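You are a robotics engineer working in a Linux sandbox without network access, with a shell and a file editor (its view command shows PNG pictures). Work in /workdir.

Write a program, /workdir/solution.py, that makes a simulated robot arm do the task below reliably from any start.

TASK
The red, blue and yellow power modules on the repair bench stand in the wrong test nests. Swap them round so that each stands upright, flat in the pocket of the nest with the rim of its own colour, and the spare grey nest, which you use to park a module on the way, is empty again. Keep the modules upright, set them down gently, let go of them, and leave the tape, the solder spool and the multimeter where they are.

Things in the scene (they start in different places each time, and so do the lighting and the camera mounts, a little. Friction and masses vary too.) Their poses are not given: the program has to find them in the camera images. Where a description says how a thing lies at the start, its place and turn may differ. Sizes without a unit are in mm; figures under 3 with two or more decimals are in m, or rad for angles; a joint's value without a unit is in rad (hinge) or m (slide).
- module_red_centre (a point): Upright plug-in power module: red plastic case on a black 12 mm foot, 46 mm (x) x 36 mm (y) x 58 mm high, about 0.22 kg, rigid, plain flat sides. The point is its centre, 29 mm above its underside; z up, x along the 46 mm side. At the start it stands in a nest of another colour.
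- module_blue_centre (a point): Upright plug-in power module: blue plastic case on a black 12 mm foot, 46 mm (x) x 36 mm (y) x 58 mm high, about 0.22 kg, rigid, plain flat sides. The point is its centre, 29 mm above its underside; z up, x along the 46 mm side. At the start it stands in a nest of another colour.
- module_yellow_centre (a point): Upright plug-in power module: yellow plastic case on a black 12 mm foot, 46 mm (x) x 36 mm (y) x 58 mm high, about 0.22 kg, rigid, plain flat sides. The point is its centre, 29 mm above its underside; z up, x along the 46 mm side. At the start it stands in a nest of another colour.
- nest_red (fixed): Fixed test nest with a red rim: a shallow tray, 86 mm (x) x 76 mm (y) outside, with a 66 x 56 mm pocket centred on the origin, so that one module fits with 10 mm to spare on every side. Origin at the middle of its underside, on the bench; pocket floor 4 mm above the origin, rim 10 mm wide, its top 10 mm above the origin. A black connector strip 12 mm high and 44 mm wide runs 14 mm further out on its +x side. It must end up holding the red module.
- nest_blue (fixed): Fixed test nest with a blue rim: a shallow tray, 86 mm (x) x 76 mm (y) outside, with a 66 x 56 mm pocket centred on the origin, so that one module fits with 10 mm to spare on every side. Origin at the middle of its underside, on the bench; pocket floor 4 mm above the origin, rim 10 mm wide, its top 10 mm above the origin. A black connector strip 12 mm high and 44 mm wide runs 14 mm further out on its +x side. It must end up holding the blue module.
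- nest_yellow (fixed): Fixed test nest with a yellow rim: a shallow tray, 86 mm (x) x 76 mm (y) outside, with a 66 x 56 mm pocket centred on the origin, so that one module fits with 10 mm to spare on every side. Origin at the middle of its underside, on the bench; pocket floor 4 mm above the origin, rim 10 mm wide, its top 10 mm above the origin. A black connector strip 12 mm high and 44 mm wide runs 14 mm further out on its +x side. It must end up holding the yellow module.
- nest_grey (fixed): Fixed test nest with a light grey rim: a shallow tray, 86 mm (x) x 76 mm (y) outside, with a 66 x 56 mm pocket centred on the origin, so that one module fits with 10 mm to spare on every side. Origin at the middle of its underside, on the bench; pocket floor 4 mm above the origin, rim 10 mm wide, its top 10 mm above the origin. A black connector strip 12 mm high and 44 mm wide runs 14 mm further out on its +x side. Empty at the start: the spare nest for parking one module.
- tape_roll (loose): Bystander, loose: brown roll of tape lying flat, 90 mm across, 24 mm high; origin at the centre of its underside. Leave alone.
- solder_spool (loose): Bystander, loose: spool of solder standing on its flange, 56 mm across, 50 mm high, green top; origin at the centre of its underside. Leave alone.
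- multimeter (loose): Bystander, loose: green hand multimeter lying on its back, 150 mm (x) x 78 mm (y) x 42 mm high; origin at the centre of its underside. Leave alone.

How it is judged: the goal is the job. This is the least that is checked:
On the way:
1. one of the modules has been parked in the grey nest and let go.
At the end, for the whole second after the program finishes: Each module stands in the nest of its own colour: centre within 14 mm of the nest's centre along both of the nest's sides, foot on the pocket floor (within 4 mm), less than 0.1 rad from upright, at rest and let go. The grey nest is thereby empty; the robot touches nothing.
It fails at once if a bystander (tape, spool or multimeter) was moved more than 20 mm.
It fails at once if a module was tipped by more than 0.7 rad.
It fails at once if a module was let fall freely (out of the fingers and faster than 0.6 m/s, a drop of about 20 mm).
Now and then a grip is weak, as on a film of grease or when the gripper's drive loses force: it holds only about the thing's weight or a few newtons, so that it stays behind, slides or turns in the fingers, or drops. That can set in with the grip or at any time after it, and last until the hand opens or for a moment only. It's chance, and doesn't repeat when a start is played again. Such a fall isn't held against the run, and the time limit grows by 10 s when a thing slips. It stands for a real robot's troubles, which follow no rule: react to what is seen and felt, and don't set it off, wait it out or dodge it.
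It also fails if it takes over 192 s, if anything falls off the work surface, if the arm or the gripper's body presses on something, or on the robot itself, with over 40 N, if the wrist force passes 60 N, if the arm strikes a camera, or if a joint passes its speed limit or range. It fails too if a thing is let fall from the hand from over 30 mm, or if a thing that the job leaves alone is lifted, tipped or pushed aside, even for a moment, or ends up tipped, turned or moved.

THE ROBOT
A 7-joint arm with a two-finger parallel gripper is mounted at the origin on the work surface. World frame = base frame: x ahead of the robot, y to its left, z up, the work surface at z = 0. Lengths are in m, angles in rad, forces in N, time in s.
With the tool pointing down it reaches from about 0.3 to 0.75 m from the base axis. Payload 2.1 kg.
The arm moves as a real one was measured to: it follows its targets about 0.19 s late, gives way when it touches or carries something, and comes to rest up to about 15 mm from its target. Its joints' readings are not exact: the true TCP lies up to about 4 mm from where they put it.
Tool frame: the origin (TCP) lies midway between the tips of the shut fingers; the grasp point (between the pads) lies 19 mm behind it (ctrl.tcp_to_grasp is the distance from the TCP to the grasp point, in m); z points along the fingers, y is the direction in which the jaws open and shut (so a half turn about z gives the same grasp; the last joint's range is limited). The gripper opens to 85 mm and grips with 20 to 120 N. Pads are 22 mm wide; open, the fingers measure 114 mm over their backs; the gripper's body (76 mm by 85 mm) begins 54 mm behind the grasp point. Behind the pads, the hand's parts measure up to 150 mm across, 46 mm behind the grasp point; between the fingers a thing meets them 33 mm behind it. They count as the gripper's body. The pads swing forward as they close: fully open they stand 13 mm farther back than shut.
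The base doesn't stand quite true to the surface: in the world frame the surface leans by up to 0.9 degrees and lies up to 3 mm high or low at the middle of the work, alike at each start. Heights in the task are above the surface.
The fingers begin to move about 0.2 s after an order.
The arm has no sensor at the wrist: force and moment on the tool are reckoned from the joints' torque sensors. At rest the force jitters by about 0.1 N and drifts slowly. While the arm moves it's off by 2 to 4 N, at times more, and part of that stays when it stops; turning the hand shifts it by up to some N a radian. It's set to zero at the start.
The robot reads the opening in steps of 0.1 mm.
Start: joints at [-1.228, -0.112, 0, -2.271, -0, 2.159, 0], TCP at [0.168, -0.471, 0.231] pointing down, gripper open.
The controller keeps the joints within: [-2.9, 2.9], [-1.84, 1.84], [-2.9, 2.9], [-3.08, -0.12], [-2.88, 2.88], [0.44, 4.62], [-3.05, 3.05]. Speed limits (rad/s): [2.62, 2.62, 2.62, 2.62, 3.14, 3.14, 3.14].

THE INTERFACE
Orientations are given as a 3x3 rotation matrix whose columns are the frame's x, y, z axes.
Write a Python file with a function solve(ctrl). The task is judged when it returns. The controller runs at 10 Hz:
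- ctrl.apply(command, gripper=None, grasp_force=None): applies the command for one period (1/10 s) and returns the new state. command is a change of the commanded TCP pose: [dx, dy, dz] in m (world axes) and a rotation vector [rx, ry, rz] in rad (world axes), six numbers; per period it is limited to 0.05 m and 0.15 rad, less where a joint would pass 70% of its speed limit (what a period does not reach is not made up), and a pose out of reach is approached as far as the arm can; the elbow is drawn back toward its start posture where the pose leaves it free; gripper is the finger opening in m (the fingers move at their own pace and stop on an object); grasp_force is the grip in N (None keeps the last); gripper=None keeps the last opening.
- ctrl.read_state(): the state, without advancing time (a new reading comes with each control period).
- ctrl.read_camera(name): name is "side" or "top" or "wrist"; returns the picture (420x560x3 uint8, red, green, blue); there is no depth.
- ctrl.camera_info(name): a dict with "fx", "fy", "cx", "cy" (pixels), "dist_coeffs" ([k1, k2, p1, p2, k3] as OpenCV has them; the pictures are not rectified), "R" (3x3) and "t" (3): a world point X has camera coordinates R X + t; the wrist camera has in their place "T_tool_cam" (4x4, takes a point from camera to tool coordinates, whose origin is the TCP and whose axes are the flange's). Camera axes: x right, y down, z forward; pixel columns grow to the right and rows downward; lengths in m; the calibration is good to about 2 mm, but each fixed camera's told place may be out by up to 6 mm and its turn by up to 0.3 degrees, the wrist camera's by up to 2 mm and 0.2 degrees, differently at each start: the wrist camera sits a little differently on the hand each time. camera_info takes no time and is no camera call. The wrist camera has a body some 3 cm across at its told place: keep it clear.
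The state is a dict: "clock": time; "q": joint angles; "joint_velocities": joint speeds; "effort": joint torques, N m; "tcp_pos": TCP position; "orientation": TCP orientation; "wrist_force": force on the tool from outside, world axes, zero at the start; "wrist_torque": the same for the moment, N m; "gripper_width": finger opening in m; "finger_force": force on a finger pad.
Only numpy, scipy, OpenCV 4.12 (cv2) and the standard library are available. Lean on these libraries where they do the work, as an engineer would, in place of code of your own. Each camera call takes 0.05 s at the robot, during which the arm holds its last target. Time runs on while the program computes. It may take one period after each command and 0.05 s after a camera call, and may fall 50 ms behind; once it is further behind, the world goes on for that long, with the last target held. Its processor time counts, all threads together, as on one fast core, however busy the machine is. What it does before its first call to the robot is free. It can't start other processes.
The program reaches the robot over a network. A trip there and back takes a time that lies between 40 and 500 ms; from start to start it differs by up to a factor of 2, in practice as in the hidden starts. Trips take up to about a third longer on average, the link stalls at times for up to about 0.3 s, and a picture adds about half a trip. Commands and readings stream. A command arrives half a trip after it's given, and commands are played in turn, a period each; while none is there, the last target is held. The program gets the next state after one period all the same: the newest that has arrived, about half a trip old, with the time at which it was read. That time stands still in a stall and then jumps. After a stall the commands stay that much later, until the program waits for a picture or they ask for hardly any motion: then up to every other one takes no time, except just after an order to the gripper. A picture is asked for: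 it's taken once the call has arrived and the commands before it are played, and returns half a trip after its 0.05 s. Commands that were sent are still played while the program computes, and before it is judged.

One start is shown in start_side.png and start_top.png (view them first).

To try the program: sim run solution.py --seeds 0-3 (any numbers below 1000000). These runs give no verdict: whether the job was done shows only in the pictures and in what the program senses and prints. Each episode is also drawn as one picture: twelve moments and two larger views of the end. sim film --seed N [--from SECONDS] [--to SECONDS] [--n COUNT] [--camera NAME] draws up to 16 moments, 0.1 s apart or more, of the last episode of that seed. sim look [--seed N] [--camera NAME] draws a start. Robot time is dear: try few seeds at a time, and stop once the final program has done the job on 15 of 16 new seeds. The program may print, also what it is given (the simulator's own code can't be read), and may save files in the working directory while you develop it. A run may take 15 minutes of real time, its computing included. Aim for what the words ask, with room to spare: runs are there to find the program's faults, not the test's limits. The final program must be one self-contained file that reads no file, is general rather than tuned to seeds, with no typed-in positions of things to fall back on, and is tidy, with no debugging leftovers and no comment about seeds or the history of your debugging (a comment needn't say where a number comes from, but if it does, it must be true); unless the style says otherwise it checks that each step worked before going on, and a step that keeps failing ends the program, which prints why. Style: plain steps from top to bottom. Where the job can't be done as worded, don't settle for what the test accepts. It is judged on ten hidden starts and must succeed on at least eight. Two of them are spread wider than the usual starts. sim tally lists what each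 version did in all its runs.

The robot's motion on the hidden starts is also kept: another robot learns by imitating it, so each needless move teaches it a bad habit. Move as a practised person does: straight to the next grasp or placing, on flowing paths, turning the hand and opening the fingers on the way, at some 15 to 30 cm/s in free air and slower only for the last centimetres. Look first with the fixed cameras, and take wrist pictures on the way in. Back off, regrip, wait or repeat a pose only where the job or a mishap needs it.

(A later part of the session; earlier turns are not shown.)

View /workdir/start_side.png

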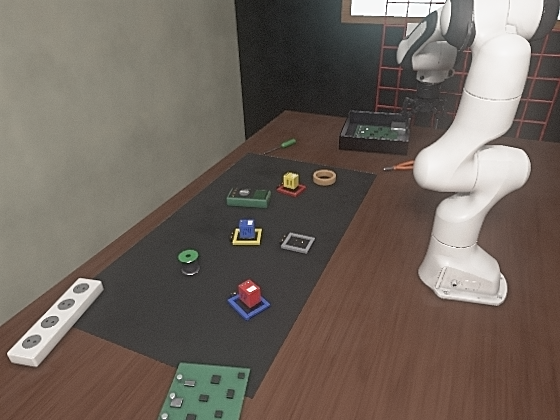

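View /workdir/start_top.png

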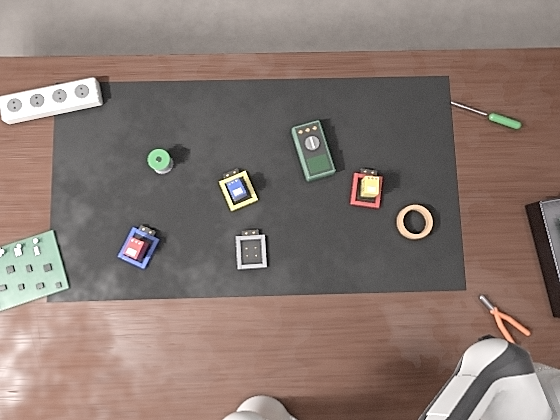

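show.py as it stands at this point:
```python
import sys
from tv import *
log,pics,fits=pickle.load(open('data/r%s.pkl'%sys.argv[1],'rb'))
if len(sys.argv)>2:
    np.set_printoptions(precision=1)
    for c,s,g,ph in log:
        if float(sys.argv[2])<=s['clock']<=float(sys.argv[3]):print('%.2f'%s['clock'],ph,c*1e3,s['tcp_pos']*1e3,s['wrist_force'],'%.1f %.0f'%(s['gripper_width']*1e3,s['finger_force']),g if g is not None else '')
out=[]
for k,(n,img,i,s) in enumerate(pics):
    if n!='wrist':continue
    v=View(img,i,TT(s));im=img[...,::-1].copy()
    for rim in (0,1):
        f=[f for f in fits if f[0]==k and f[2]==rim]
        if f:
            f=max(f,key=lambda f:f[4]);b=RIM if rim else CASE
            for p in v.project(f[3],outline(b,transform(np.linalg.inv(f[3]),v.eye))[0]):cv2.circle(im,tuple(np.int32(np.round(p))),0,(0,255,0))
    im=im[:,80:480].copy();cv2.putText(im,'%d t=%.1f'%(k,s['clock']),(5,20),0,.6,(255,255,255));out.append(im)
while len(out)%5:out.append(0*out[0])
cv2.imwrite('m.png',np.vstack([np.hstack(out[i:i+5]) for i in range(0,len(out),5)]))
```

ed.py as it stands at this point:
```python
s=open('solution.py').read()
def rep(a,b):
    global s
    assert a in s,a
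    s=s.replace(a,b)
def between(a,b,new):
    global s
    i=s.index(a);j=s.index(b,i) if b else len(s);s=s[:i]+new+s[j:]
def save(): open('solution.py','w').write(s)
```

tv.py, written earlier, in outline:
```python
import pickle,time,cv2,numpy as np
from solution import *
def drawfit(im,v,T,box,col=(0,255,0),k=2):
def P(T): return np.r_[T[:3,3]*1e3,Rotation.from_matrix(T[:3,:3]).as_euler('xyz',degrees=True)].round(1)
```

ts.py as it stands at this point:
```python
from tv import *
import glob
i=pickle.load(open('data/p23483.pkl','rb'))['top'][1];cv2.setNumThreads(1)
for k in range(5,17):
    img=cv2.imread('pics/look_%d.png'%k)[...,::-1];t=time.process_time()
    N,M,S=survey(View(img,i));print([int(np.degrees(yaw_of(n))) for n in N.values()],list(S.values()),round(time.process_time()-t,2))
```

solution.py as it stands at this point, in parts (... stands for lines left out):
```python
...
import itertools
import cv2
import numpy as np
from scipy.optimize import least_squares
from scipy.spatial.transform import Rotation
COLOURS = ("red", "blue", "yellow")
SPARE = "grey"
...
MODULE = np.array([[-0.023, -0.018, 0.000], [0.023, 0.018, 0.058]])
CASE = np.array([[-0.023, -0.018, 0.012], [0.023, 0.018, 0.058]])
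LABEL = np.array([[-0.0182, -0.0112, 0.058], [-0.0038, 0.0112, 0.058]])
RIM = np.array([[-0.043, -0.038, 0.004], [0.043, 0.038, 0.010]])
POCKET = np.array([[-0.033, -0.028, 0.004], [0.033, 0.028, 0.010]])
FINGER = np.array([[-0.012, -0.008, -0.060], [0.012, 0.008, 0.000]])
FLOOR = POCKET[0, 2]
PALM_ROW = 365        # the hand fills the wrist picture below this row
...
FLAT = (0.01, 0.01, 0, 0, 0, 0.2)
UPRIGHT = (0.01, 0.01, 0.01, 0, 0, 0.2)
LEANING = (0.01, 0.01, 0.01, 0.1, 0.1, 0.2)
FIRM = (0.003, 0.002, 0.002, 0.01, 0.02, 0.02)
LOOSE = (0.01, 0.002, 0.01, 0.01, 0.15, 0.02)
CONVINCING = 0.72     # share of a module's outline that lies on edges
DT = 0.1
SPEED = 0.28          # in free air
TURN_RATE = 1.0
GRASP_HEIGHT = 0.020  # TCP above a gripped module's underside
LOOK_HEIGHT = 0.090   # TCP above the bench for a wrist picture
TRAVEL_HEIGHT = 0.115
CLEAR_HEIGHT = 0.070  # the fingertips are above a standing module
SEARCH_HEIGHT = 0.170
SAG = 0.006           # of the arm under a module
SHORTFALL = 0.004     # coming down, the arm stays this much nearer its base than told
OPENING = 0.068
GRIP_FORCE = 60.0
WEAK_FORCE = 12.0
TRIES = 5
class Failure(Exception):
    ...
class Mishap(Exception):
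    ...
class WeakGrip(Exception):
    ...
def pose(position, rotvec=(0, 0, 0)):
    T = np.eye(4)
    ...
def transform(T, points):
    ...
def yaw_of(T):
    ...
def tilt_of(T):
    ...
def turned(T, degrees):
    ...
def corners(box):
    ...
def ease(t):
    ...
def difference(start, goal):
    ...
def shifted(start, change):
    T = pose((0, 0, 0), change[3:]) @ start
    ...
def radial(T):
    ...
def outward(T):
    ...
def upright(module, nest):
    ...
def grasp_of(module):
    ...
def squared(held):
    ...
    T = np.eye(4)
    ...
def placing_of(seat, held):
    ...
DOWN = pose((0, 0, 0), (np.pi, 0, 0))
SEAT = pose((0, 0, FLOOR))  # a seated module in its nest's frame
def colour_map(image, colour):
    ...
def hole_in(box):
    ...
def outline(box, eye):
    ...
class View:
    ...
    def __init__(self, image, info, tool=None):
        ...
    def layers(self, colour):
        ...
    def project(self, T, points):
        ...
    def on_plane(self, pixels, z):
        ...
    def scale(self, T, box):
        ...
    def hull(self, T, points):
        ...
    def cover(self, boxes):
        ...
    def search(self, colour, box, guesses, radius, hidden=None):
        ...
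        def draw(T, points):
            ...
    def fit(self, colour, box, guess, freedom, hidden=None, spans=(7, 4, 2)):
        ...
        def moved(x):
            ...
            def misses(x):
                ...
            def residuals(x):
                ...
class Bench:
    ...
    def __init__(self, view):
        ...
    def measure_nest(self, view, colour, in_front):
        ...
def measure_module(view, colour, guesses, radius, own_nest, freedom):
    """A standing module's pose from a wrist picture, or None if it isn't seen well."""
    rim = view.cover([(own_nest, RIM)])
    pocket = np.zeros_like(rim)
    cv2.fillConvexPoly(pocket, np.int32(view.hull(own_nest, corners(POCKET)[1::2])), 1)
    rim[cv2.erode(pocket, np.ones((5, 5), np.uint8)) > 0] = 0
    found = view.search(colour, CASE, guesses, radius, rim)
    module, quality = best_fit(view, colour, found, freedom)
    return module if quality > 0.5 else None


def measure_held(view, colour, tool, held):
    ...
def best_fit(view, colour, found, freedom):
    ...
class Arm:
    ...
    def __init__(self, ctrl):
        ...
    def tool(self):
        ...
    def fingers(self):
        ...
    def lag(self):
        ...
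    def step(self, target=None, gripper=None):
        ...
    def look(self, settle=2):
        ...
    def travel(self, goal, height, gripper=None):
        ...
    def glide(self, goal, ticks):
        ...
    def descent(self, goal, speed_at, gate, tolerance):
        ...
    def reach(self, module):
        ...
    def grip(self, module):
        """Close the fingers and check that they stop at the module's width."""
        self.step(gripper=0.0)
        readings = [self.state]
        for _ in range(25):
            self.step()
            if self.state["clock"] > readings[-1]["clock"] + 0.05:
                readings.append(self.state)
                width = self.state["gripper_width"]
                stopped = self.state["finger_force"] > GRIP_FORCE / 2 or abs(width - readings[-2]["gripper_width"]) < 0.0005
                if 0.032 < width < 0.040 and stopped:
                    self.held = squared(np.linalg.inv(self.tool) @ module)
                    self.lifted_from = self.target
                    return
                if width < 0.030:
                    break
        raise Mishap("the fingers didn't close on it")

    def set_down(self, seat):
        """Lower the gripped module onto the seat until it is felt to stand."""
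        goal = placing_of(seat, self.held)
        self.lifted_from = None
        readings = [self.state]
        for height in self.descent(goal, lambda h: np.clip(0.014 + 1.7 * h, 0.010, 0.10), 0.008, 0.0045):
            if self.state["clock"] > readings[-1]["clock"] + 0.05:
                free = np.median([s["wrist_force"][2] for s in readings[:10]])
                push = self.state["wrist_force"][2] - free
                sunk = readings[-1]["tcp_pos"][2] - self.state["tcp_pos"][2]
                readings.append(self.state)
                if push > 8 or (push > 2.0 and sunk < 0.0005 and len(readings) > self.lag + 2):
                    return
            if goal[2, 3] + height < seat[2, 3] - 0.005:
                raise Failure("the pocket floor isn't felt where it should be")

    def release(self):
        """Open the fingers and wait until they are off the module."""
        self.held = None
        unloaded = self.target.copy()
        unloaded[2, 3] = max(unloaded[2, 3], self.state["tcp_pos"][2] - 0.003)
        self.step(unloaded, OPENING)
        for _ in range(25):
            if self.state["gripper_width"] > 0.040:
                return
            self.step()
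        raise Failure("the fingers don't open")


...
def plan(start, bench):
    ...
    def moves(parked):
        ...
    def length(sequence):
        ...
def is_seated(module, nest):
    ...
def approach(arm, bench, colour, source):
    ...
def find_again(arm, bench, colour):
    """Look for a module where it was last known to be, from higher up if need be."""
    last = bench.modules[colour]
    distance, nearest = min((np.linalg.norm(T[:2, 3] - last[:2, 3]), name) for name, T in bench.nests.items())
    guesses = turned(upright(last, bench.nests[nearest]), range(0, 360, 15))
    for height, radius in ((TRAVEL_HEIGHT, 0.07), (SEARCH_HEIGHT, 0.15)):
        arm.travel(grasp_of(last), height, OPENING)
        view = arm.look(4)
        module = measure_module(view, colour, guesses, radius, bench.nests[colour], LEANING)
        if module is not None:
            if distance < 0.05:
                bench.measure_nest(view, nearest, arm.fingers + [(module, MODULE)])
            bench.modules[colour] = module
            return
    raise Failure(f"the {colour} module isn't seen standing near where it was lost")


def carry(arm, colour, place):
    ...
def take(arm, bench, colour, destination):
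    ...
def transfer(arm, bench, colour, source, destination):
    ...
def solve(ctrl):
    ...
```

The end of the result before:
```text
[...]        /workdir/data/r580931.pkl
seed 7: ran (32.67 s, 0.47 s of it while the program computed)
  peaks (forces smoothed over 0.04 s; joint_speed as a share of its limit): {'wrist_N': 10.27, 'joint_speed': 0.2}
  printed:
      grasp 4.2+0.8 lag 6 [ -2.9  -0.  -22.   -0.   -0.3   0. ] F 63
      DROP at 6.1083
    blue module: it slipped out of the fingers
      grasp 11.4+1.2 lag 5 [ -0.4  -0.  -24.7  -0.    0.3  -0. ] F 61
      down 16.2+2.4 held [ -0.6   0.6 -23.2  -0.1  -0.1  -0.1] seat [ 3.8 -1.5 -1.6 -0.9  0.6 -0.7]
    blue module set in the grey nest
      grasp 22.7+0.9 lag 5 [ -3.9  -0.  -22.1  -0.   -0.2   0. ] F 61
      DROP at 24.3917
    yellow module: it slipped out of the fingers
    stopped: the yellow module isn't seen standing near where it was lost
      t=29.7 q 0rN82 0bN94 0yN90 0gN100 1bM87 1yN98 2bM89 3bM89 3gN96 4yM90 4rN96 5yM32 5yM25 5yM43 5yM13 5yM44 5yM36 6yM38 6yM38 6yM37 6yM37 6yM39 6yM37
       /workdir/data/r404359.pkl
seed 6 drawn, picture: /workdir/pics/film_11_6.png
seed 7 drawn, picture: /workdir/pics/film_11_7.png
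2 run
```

```bash
cd /workdir; python3 show.py 580931 7 9.5; cp m.png m1.png; python3 show.py 404359; python3 -c "
import cv2,numpy as np
cv2.imwrite('m.png',np.vstack([cv2.imread('m1.png'),cv2.imread('m.png')]))"; sim tally
```

View /workdir/m.png

```text
7.02 travel [696.3  82.9  93.1] [691.9  82.   24.7] [-5.4 -0.3 -3.5] 35.2 61 
7.11 travel [691.3  75.  106.4] [694.   82.5  27.1] [-6.  -0.9 -4.3] 35.2 61 
7.20 travel [681.9  59.9 116. ] [696.8  82.9  33.8] [-4.9 -1.7 -3.6] 35.2 61 
7.33 travel [668.6  38.8 120.6] [699.4  83.   50.4] [-4.2  0.4 -2.6] 35.2 61 
7.43 travel [653.8  15.2 121. ] [700.3  82.2  67.6] [-3.7  0.7 -3.2] 35.2 61 
7.53 travel [639.   -8.5 121. ] [700.5  79.2  82.5] [-3.  -0.1 -2.8] 35.2 61 
7.62 travel [624.1 -32.2 121. ] [699.   71.3  96.7] [-2.3  1.1 -1.1] 35.2 61 0.04
7.69 travel [609.2 -56.  121. ] [695.4  62.3 103.5] [-3.2  3.  -2. ] 35.2 61 
7.83 travel [594.3 -79.7 121. ] [679.6  34.  110.2] [-3.2  2.2 -2.3] 35.2 61 
7.90 travel [ 579.5 -103.4  121. ] [668.4  14.2 110.9] [-3.8 -0.9 -1.7] 35.2 61 0.0
7.96 travel [ 564.6 -127.1  121. ] [659.4  -1.9 110.7] [-4.6  0.2 -1.5] 35.2 61 
8.10 travel [ 549.7 -150.8  121. ] [637.3 -39.9 110. ] [-4.9 -0.7  1.1] 40.0 0 
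8.21 travel [ 534.9 -174.6  121. ] [620.7 -66.8 111.9] [-3.7  0.1  0.7] 40.0 0 
8.28 travel [ 520.  -198.3  121. ] [610.1 -82.6 113.2] [-4.3  0.6  1. ] 40.0 0 
8.42 travel [ 505.1 -222.   121. ] [ 587.1 -115.8  114.9] [-3.9  1.   0.3] 26.7 0 
8.53 travel [ 505.7 -221.2  121. ] [ 569.3 -141.4  115.2] [-4.4 -0.2  0.4] 10.4 0 0.068
8.62 travel [ 509.6 -216.3  121. ] [ 553.  -165.1  115.2] [-4.5  0.3  0.3] 0.1 0 
8.71 travel [ 518.5 -204.9  121. ] [ 539.5 -185.   115.1] [-4.  -0.7  1.4] 0.0 0 
8.82 travel [ 532.3 -187.2  121. ] [ 520.9 -212.2  115.3] [-5.2 -1.9  0.2] 0.0 0 
8.90 travel [ 549.1 -165.8  121. ] [ 511.5 -225.4  115.6] [-5.2 -3.9  0.3] 0.0 0 
9.03 travel [ 566.4 -143.8  121. ] [ 506.2 -230.9  116.4] [-4.7 -0.7  0.1] 14.6 0 
9.13 travel [ 583.4 -122.   121. ] [ 510.5 -222.1  116.8] [-5.5 -3.6 -0.9] 30.8 0 
9.21 travel [ 598.1 -103.3  121. ] [ 515.9 -210.4  117.1] [-5.8 -4.5 -1.9] 42.0 0 
9.31 travel [608.1 -90.6 120.7] [ 527.3 -189.4  119. ] [-5.3 -3.1 -0. ] 56.8 0 
9.42 travel [612.9 -84.5 119.6] [ 544.7 -163.2  121.9] [-4.5 -2.8  0.3] 67.9 0 
9.50 travel [613.9 -83.1 118. ] [ 559.6 -142.7  123.5] [-5.4 -2.2  0.2] 68.0 0 
version 1, probe.py: 2 runs, on seeds 0-1; peak wrist force 0 N, highest fall 0 mm, largest shift of a thing to be left alone 0 mm
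version 2, proto.py: 1 runs, on seeds 1; peak wrist force 11 N, highest fall 0 mm, largest shift of a thing to be left alone 0 mm
version 3, dev.py: 2 runs, on seeds 1-2; peak wrist force 9 N, highest fall 0 mm, largest shift of a thing to be left alone 0 mm
version 4, dev.py: 4 runs, on seeds 2-5; peak wrist force 11 N, highest fall 0 mm, largest shift of a thing to be left alone 0 mm
version 5, dev_drop.py: 2 runs, on seeds 6-7; peak wrist force 19 N, highest fall 61 mm, largest shift of a thing to be left alone 14 mm
The program as it stands hasn't run.
```

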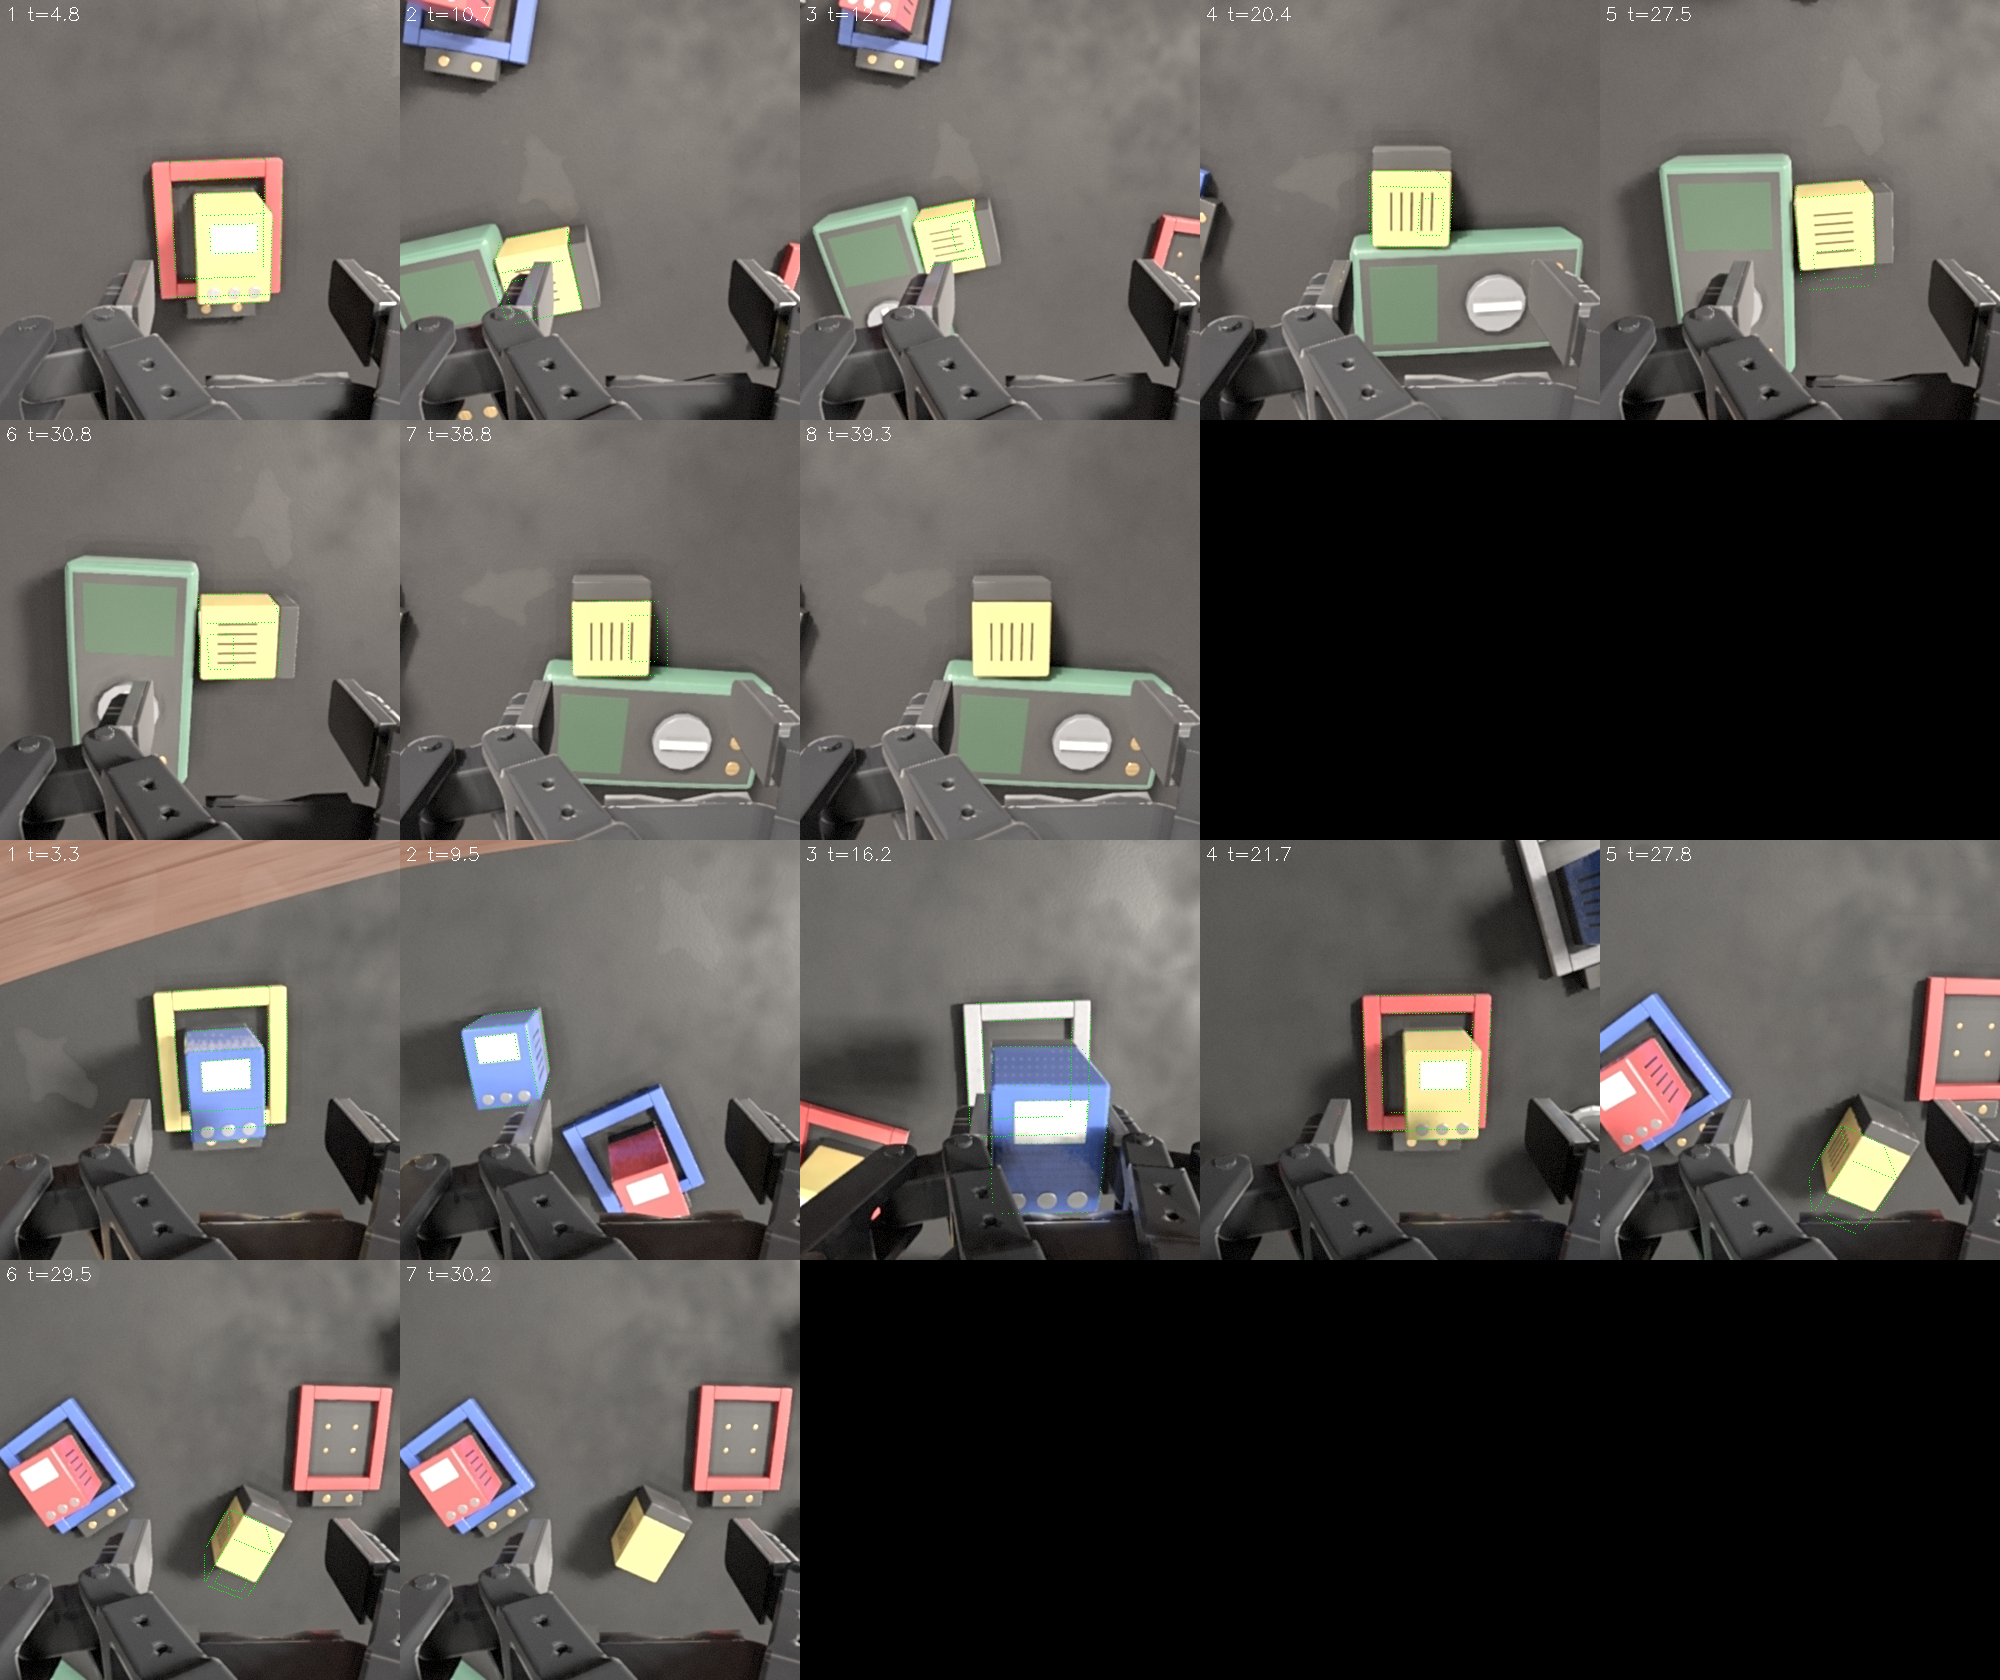

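```bash
cd /workdir; python3 - <<'E'
from ed import *
rep('''    return module if quality > 0.5 else None
''','''    spots = view.project(module, np.array([LABEL.mean(0), (0.006, 0, LABEL[0, 2])]))
    strength = np.ascontiguousarray(view.layers(colour)[..., 3])
    label, lid = (cv2.getRectSubPix(strength, (9, 9), tuple(spot)).mean() for spot in spots)
    label_on_top = label < 0.5 * lid
    return module if quality > 0.45 and label_on_top else None
''')
rep('''                if push > 8 or (push > 2.0 and sunk < 0.0005 and len(readings) > self.lag + 2):
                    return
''','''                at_floor = self.state["tcp_pos"][2] - goal[2, 3] < 0.004
                blocked = blocked + 1 if sunk < 0.0005 and push > (2.0 if at_floor else 6.0) else 0
                if blocked >= (1 if at_floor else 3):
                    return
''')
rep('''        readings = [self.state]
        for height in self.descent(goal, lambda h: np.clip''','''        readings, blocked = [self.state], 0
        for height in self.descent(goal, lambda h: np.clip''')
rep('''        """Lower the gripped module onto the seat until it is felt to stand."""''','''        """Lower the gripped module onto the seat until it is felt to stand.

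        A stop above the expected height needs firmer evidence before the module is let go.
        """''')
rep('''        raise Mishap("the fingers didn't close''','''        self.release()
        raise Mishap("the fingers didn't close''')
rep('''        self.step(unloaded, OPENING)
''','''        loose = np.clip(self.state["gripper_width"] + 0.003, 0.039, OPENING - 0.003)
        self.step(unloaded, OPENING)
''')
rep('["gripper_width"] > 0.040:','["gripper_width"] > loose:')
rep("isn't seen standing near where it was lost","isn't seen standing where it was lost; it may have toppled")
save()
E
cat > hook_weak.py <<'E'
# fakes low pad-force readings (grips 1 and 3), and lets the module slide at the lift (grip 5)
_H={'grip':0,'k':0}
_ap=_C.apply
def _apply(c,d,g=None,f=None):
    if g==0.0:_H['grip']+=1;_H['k']=0
    if c.ph=='travel':_H['k']+=1
    if _H['grip']==5 and c.ph=='travel':
        if _H['k']==1:g=.038
        if _H['k']==5:g=0.0
    st=dict(_ap(c,d,g,f))
    if _H['k']>={1:2,3:6}.get(_H['grip'],1e9):st['finger_force']=min(st['finger_force'],6)
    return st
_C.apply=_apply
E
cat solution.py tail.py hook_weak.py > dev_weak.py; sim run dev_weak.py --seeds 8
cat solution.py tail.py > dev.py; sim run dev.py --seeds 9-12
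for s in $(seq 100 139); do sim look --seed $s --camera top; done >/dev/null
cat > ts.py <<'E'
from tv import *
i=pickle.load(open('data/p23483.pkl','rb'))['top'][1];cv2.setNumThreads(1);R=[]
for k in range(5,57):
    img=cv2.imread('pics/look_%d.png'%k)[...,::-1];v=View(img,i);b=Bench(v);mid=pose(v.on_plane(v.centre,0.)[0]);r=[]
    for c,n in b.nests.items():
        G=turned(mid,range(-45,45,15))
        r+=[v.search(c,RIM,G,.55)[0][0],v.search(c,RIM,G,.55,v.cover([(n,RIM)]))[0][0],v.search(c,RIM,turned(n,(85,90,95)),.008)[0][0]/v.search(c,RIM,turned(n,(-5,0,5)),.008)[0][0]]
    r+=[min(v.search(c,CASE,[m],.005)[0][0] for c,m in b.modules.items()),max(abs(yaw_of(n)) for n in b.nests.values()),b.stands_in['red']=='blue'];R.append(r)
R=np.array(R);print(R.min(0).round(2));print(R.max(0).round(2));print((R[:,1:12:3]/R[:,0:12:3]).max(0).round(2),mid[:3,3])
E
python3 ts.py
```

```text
seed 8: ran (67.87 s, 0.77 s of it while the program computed)
  peaks (forces smoothed over 0.04 s; joint_speed as a share of its limit): {'wrist_N': 10.49, 'joint_speed': 0.42}
  printed:
      grasp 5.6+0.8 lag 5 [ -3.9  -0.  -23.1  -0.   -0.5   0. ] F 61
    yellow module: the grip went weak
      grasp 7.7+0.8 lag 5 [ -5.2  -0.  -22.2  -0.   -0.6   0. ] F 61
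      down 11.8+2.2 held [ -2.8   0.7 -21.7  -0.1  -0.2  -0.6] seat [ 0.2 -0.3 -2.1 -0.3  0.7 -0.5]
    yellow module set in the grey nest
      grasp 18.0+0.8 lag 5 [ -4.3  -0.  -22.5  -0.   -0.4   0. ] F 61
    red module: the grip went weak
      down 20.5+3.7 held [ -3.5   0.9 -22.3  -0.   -0.4  -0.8] seat [-0.5  0.  -0.5 -0.1  0.5 -0.1]
    red module: it was put back
      grasp 27.8+0.8 lag 5 [  4.2  -0.  -25.2  -0.    0.7  -0. ] F 62
      down 31.1+2.1 held [  7.3   0.5 -25.4  -0.   -0.2   0. ] seat [ 1.5 -1.3 -1.4  0.4  0.7 -1. ]
    red module set in the red nest
      grasp 37.2+0.8 lag 5 [  0.4  -0.  -21.   -0.   -0.3   0. ] F 61
    blue module: the grip went weak
      down 39.8+2.4 held [ -5.1   0.8 -50.8  -0.1  -0.1  -0.2] seat [-3.3 -2.4 -0.9 -0.9  0.4  0.5]
    blue module: it was put back
      grasp 45.6+0.8 lag 5 [  5.3  -0.  -23.9  -0.   -1.    0. ] F 60
      down 49.3+2.1 held [  5.3   0.7 -25.3   0.   -0.8  -0.3] seat [ 1.1 -0.2 -0.7 -0.7  0.  -0.5]
    blue module set in the blue nest
      grasp 55.5+0.8 lag 5 [  0.5  -0.  -20.9  -0.   -0.6   0. ] F 61
      down 59.8+2.8 held [  2.1   0.8 -21.4   0.   -0.2  -0.2] seat [ 3.5  0.1 -2.6 -0.4  0.4  0.4]
    yellow module set in the yellow nest
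      t=65.0 q 0rN96 0bN92 0yN95 0gN100 1yM87 1rN93 2yM80 2gN94 3rM86 3bN93 4rM78 5rM87 5bN95 6rM81 6rN99 7bM84 7yN99 8bM22 8bM80 9bM84 9yN100 10bM86 10bN89 11yM94 11gN94 12yM92 12yN94 13yM96 13yN99
       /workdir/data/r695672.pkl
seed 8 drawn, picture: /workdir/pics/film_12_8.png
1 run
seed 9: ran (53.13 s, 0.55 s of it while the program computed)
  peaks (forces smoothed over 0.04 s; joint_speed as a share of its limit): {'wrist_N': 8.67, 'joint_speed': 0.38}
  printed:
      grasp 4.8+0.9 lag 6 [ -1.   -0.  -21.8  -0.   -0.6   0. ] F 58
      down 8.8+2.5 held [ -1.4   2.  -21.8  -0.2   0.8  -0. ] seat [ 0.8 -3.  -1.7 -0.3  1.9 -0.6]
    yellow module set in the grey nest
      grasp 16.1+0.9 lag 6 [  0.3  -0.  -21.1  -0.   -0.7   0. ] F 61
      down 19.9+2.7 held [  1.9   2.1 -21.4  -0.    0.7  -0.1] seat [ 1.3  0.1 -2.1  0.3  1.6 -0.2]
    red module set in the red nest
      grasp 28.6+0.9 lag 6 [ -3.   -0.  -22.1  -0.   -0.4   0. ] F 61
      down 33.4+2.4 held [ -3.5   2.4 -22.8  -0.1  -0.2   0.5] seat [-1.   0.2 -1.4  0.   0.6 -0.5]
    blue module set in the blue nest
      grasp 40.4+0.9 lag 6 [ -0.2  -0.  -23.9  -0.   -0.2   0. ] F 63
      down 44.9+2.2 held [ -0.2   2.1 -23.6  -0.    0.4  -0.2] seat [ 0.6  0.4 -1.2 -0.6  1.4  0.2]
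    yellow module set in the yellow nest
      t=49.9 q 0rN91 0bN92 0yN81 0gN100 1yM82 1rN92 2yM74 2gN92 3rM78 3bN92 4rM89 4rN94 5bM70 5bM70 5bM41 5bM76 5yN95 6bM87 6bN92 7yM80 7gN84 8yM80 8yN95 9yM95 9yN97
       /workdir/data/r270784.pkl
seed 10: ran (62.45 s, 0.59 s of it while the program computed)
  peaks (forces smoothed over 0.04 s; joint_speed as a share of its limit): {'wrist_N': 10.45, 'joint_speed': 0.32}
  printed:
      grasp 5.2+1.1 lag 7 [ -4.   -0.  -22.7  -0.   -0.4   0. ] F 61
    yellow module: the grip went weak
    yellow module: it slipped out of the fingers
      grasp 11.3+1.1 lag 7 [  2.4  -0.  -27.8  -0.   -0.6   0. ] F 61
      down 16.3+2.5 held [  4.1  -0.1 -28.5  -0.1  -0.8  -0. ] seat [ 0.3 -1.2 -1.7 -0.7  0.1 -0.6]
    yellow module set in the grey nest
      grasp 23.9+1.1 lag 7 [  0.1  -0.  -21.1  -0.   -0.7   0. ] F 60
      down 27.9+2.5 held [  1.2  -0.  -21.2   0.1  -0.3  -0.2] seat [ 1.2  0.2 -0.3 -0.6  0.4  0.6]
    red module set in the red nest
      grasp 35.2+1.0 lag 7 [ -0.5  -0.  -23.6  -0.   -0.6   0. ] F 61
      down 39.8+2.5 held [  0.4   0.  -22.4  -0.1  -0.4   0.1] seat [ 0.  -0.5 -2.7  0.5  0.3 -0.3]
    blue module set in the blue nest
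      grasp 47.3+1.1 lag 7 [ -0.6  -0.  -22.5  -0.   -0.6   0. ] F 63
      down 52.9+2.7 held [ -0.5  -0.1 -24.6  -0.2  -0.6  -0.4] seat [ 1.4  0.6 -2.4  0.5  0.1  0.3]
    yellow module set in the yellow nest
      t=58.6 q 0rN89 0bN86 0yN98 0gN100 1yM92 1rN97 2yM25 2yM41 2yM86 3yM100 3rN97 4yM84 4gN93 5rM82 5bN96 6rM88 6rN95 7bM85 7yN100 8bM80 8bN100 9yM83 9gN94 10yM75 10yN96 11yM89 11yN96
       /workdir/data/r656626.pkl
seed 11: ran (47.23 s, 0.34 s of it while the program computed)
  peaks (forces smoothed over 0.04 s; joint_speed as a share of its limit): {'wrist_N': 8.63, 'joint_speed': 0.29}
  printed:
      grasp 4.6+0.8 lag 5 [ -4.4  -0.  -22.1  -0.   -0.6   0. ] F 61
      down 9.0+2.3 held [ -5.    1.8 -21.6   0.   -0.6  -0.2] seat [ 1.5 -1.7 -0.9 -0.2  0.2 -0.8]
    red module set in the grey nest
      grasp 15.5+0.9 lag 5 [  1.6  -0.  -20.5  -0.   -0.5   0. ] F 60
      down 19.8+2.5 held [  2.2   1.9 -19.7  -0.1  -0.3  -0.1] seat [ 1.   0.9 -2.1  0.3  0.5  0.3]
    blue module set in the blue nest
      grasp 26.7+0.9 lag 5 [ -0.1  -0.  -20.6  -0.   -0.7   0. ] F 61
      down 30.1+2.2 held [ -0.1   1.8 -21.   -0.   -0.9   0. ] seat [-1.1  1.2 -3.3  0.1  0.  -1.1]
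    yellow module set in the yellow nest
      grasp 36.6+0.7 lag 5 [ -2.4  -0.  -21.7  -0.   -0.6   0. ] F 59
      down 39.9+2.0 held [ -3.    1.5 -22.1  -0.   -0.2  -0.1] seat [ 2.3  1.5  0.8 -0.8  0.4  0.9]
    red module set in the red nest
      t=44.4 q 0rN96 0bN84 0yN100 0gN100 1rM75 1bN97 2rM89 2gN96 3bM79 3yN97 4bM84 4bN99 5yM94 5rN97 6yM83 6yN97 7rM80 7gN85 8rM87 8rN96 9rM63 9rM71 9rM75 9rN97
       /workdir/data/r235334.pkl
seed 12: ran (60.32 s, 0.96 s of it while the program computed)
  peaks (forces smoothed over 0.04 s; joint_speed as a share of its limit): {'wrist_N': 10.09, 'joint_speed': 0.42}
  printed:
      grasp 4.9+0.9 lag 6 [ -3.8  -0.  -22.5  -0.   -0.4   0. ] F 61
    red module: the grip went weak
    red module: it slipped out of the fingers
      grasp 9.7+0.9 lag 6 [  2.3  -0.  -27.4  -0.   -0.1   0. ] F 61
      down 13.1+2.2 held [  4.4   1.  -28.7  -0.1  -0.4  -0.1] seat [ 1.   2.  -1.4  0.3  0.4 -1.2]
    red module set in the grey nest
      grasp 19.9+0.9 lag 6 [ -2.6  -0.  -22.9  -0.   -0.5   0. ] F 61
      down 23.9+2.1 held [ -3.    1.1 -21.3  -0.   -0.3  -0.2] seat [-1.3  0.2 -1.5 -0.7  0.5  0. ]
    blue module set in the blue nest
      grasp 31.1+1.0 lag 6 [ -1.4  -0.  -22.6  -0.   -0.6   0. ] F 61
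      down 34.8+2.9 held [ -5.9   1.5 -21.    0.    3.1  -0.2] seat [-2.2 -0.7 -1.7  0.2  1.1 -1. ]
    yellow module set in the yellow nest
      grasp 42.2+0.9 lag 6 [  0.1  -0.  -20.9  -0.   -0.4   0. ] F 61
    red module: it slipped out of the fingers
      grasp 47.9+0.9 lag 6 [  1.2  -0.  -24.   -0.    0.4  -0. ] F 61
      down 51.8+2.6 held [  2.7   1.2 -24.5  -0.1   0.1   0.1] seat [-0.1 -0.1 -2.2 -0.2  1.1  0.7]
    red module set in the red nest
      t=57.0 q 0rN82 0bN91 0yN92 0gN100 1rM86 1bN97 2rM91 2bN95 3rM82 3gN99 4bM66 4bM67 4bM64 4bM45 4bM42 4bM45 4yN95 5bM72 5bN98 6yM88 6rN93 7yM60 7yM79 7yN95 8rM66 8rM66 8rM64 8rM44 8rM42 8rM56 8gN97 9rM91 9gN99 10rM84 10rN96 11rM77 11rN99
       /workdir/data/r483549.pkl
seed 9 drawn, picture: /workdir/pics/film_16_9.png
seed 10 drawn, picture: /workdir/pics/film_16_10.png
seed 11 drawn, picture: /workdir/pics/film_16_11.png
seed 12 drawn, picture: /workdir/pics/film_16_12.png
4 run
[0.2  0.06 0.58 0.18 0.05 0.56 0.14 0.04 0.52 0.29 0.12 0.29 0.22 0.15 1.  ]
[0.38 0.1  0.84 0.36 0.09 0.9  0.3  0.09 0.97 0.48 0.32 0.48 0.45 0.58 1.  ]
[0.44 0.46 0.58 0.93] [ 0.548693   -0.03438116  0.        ]
```

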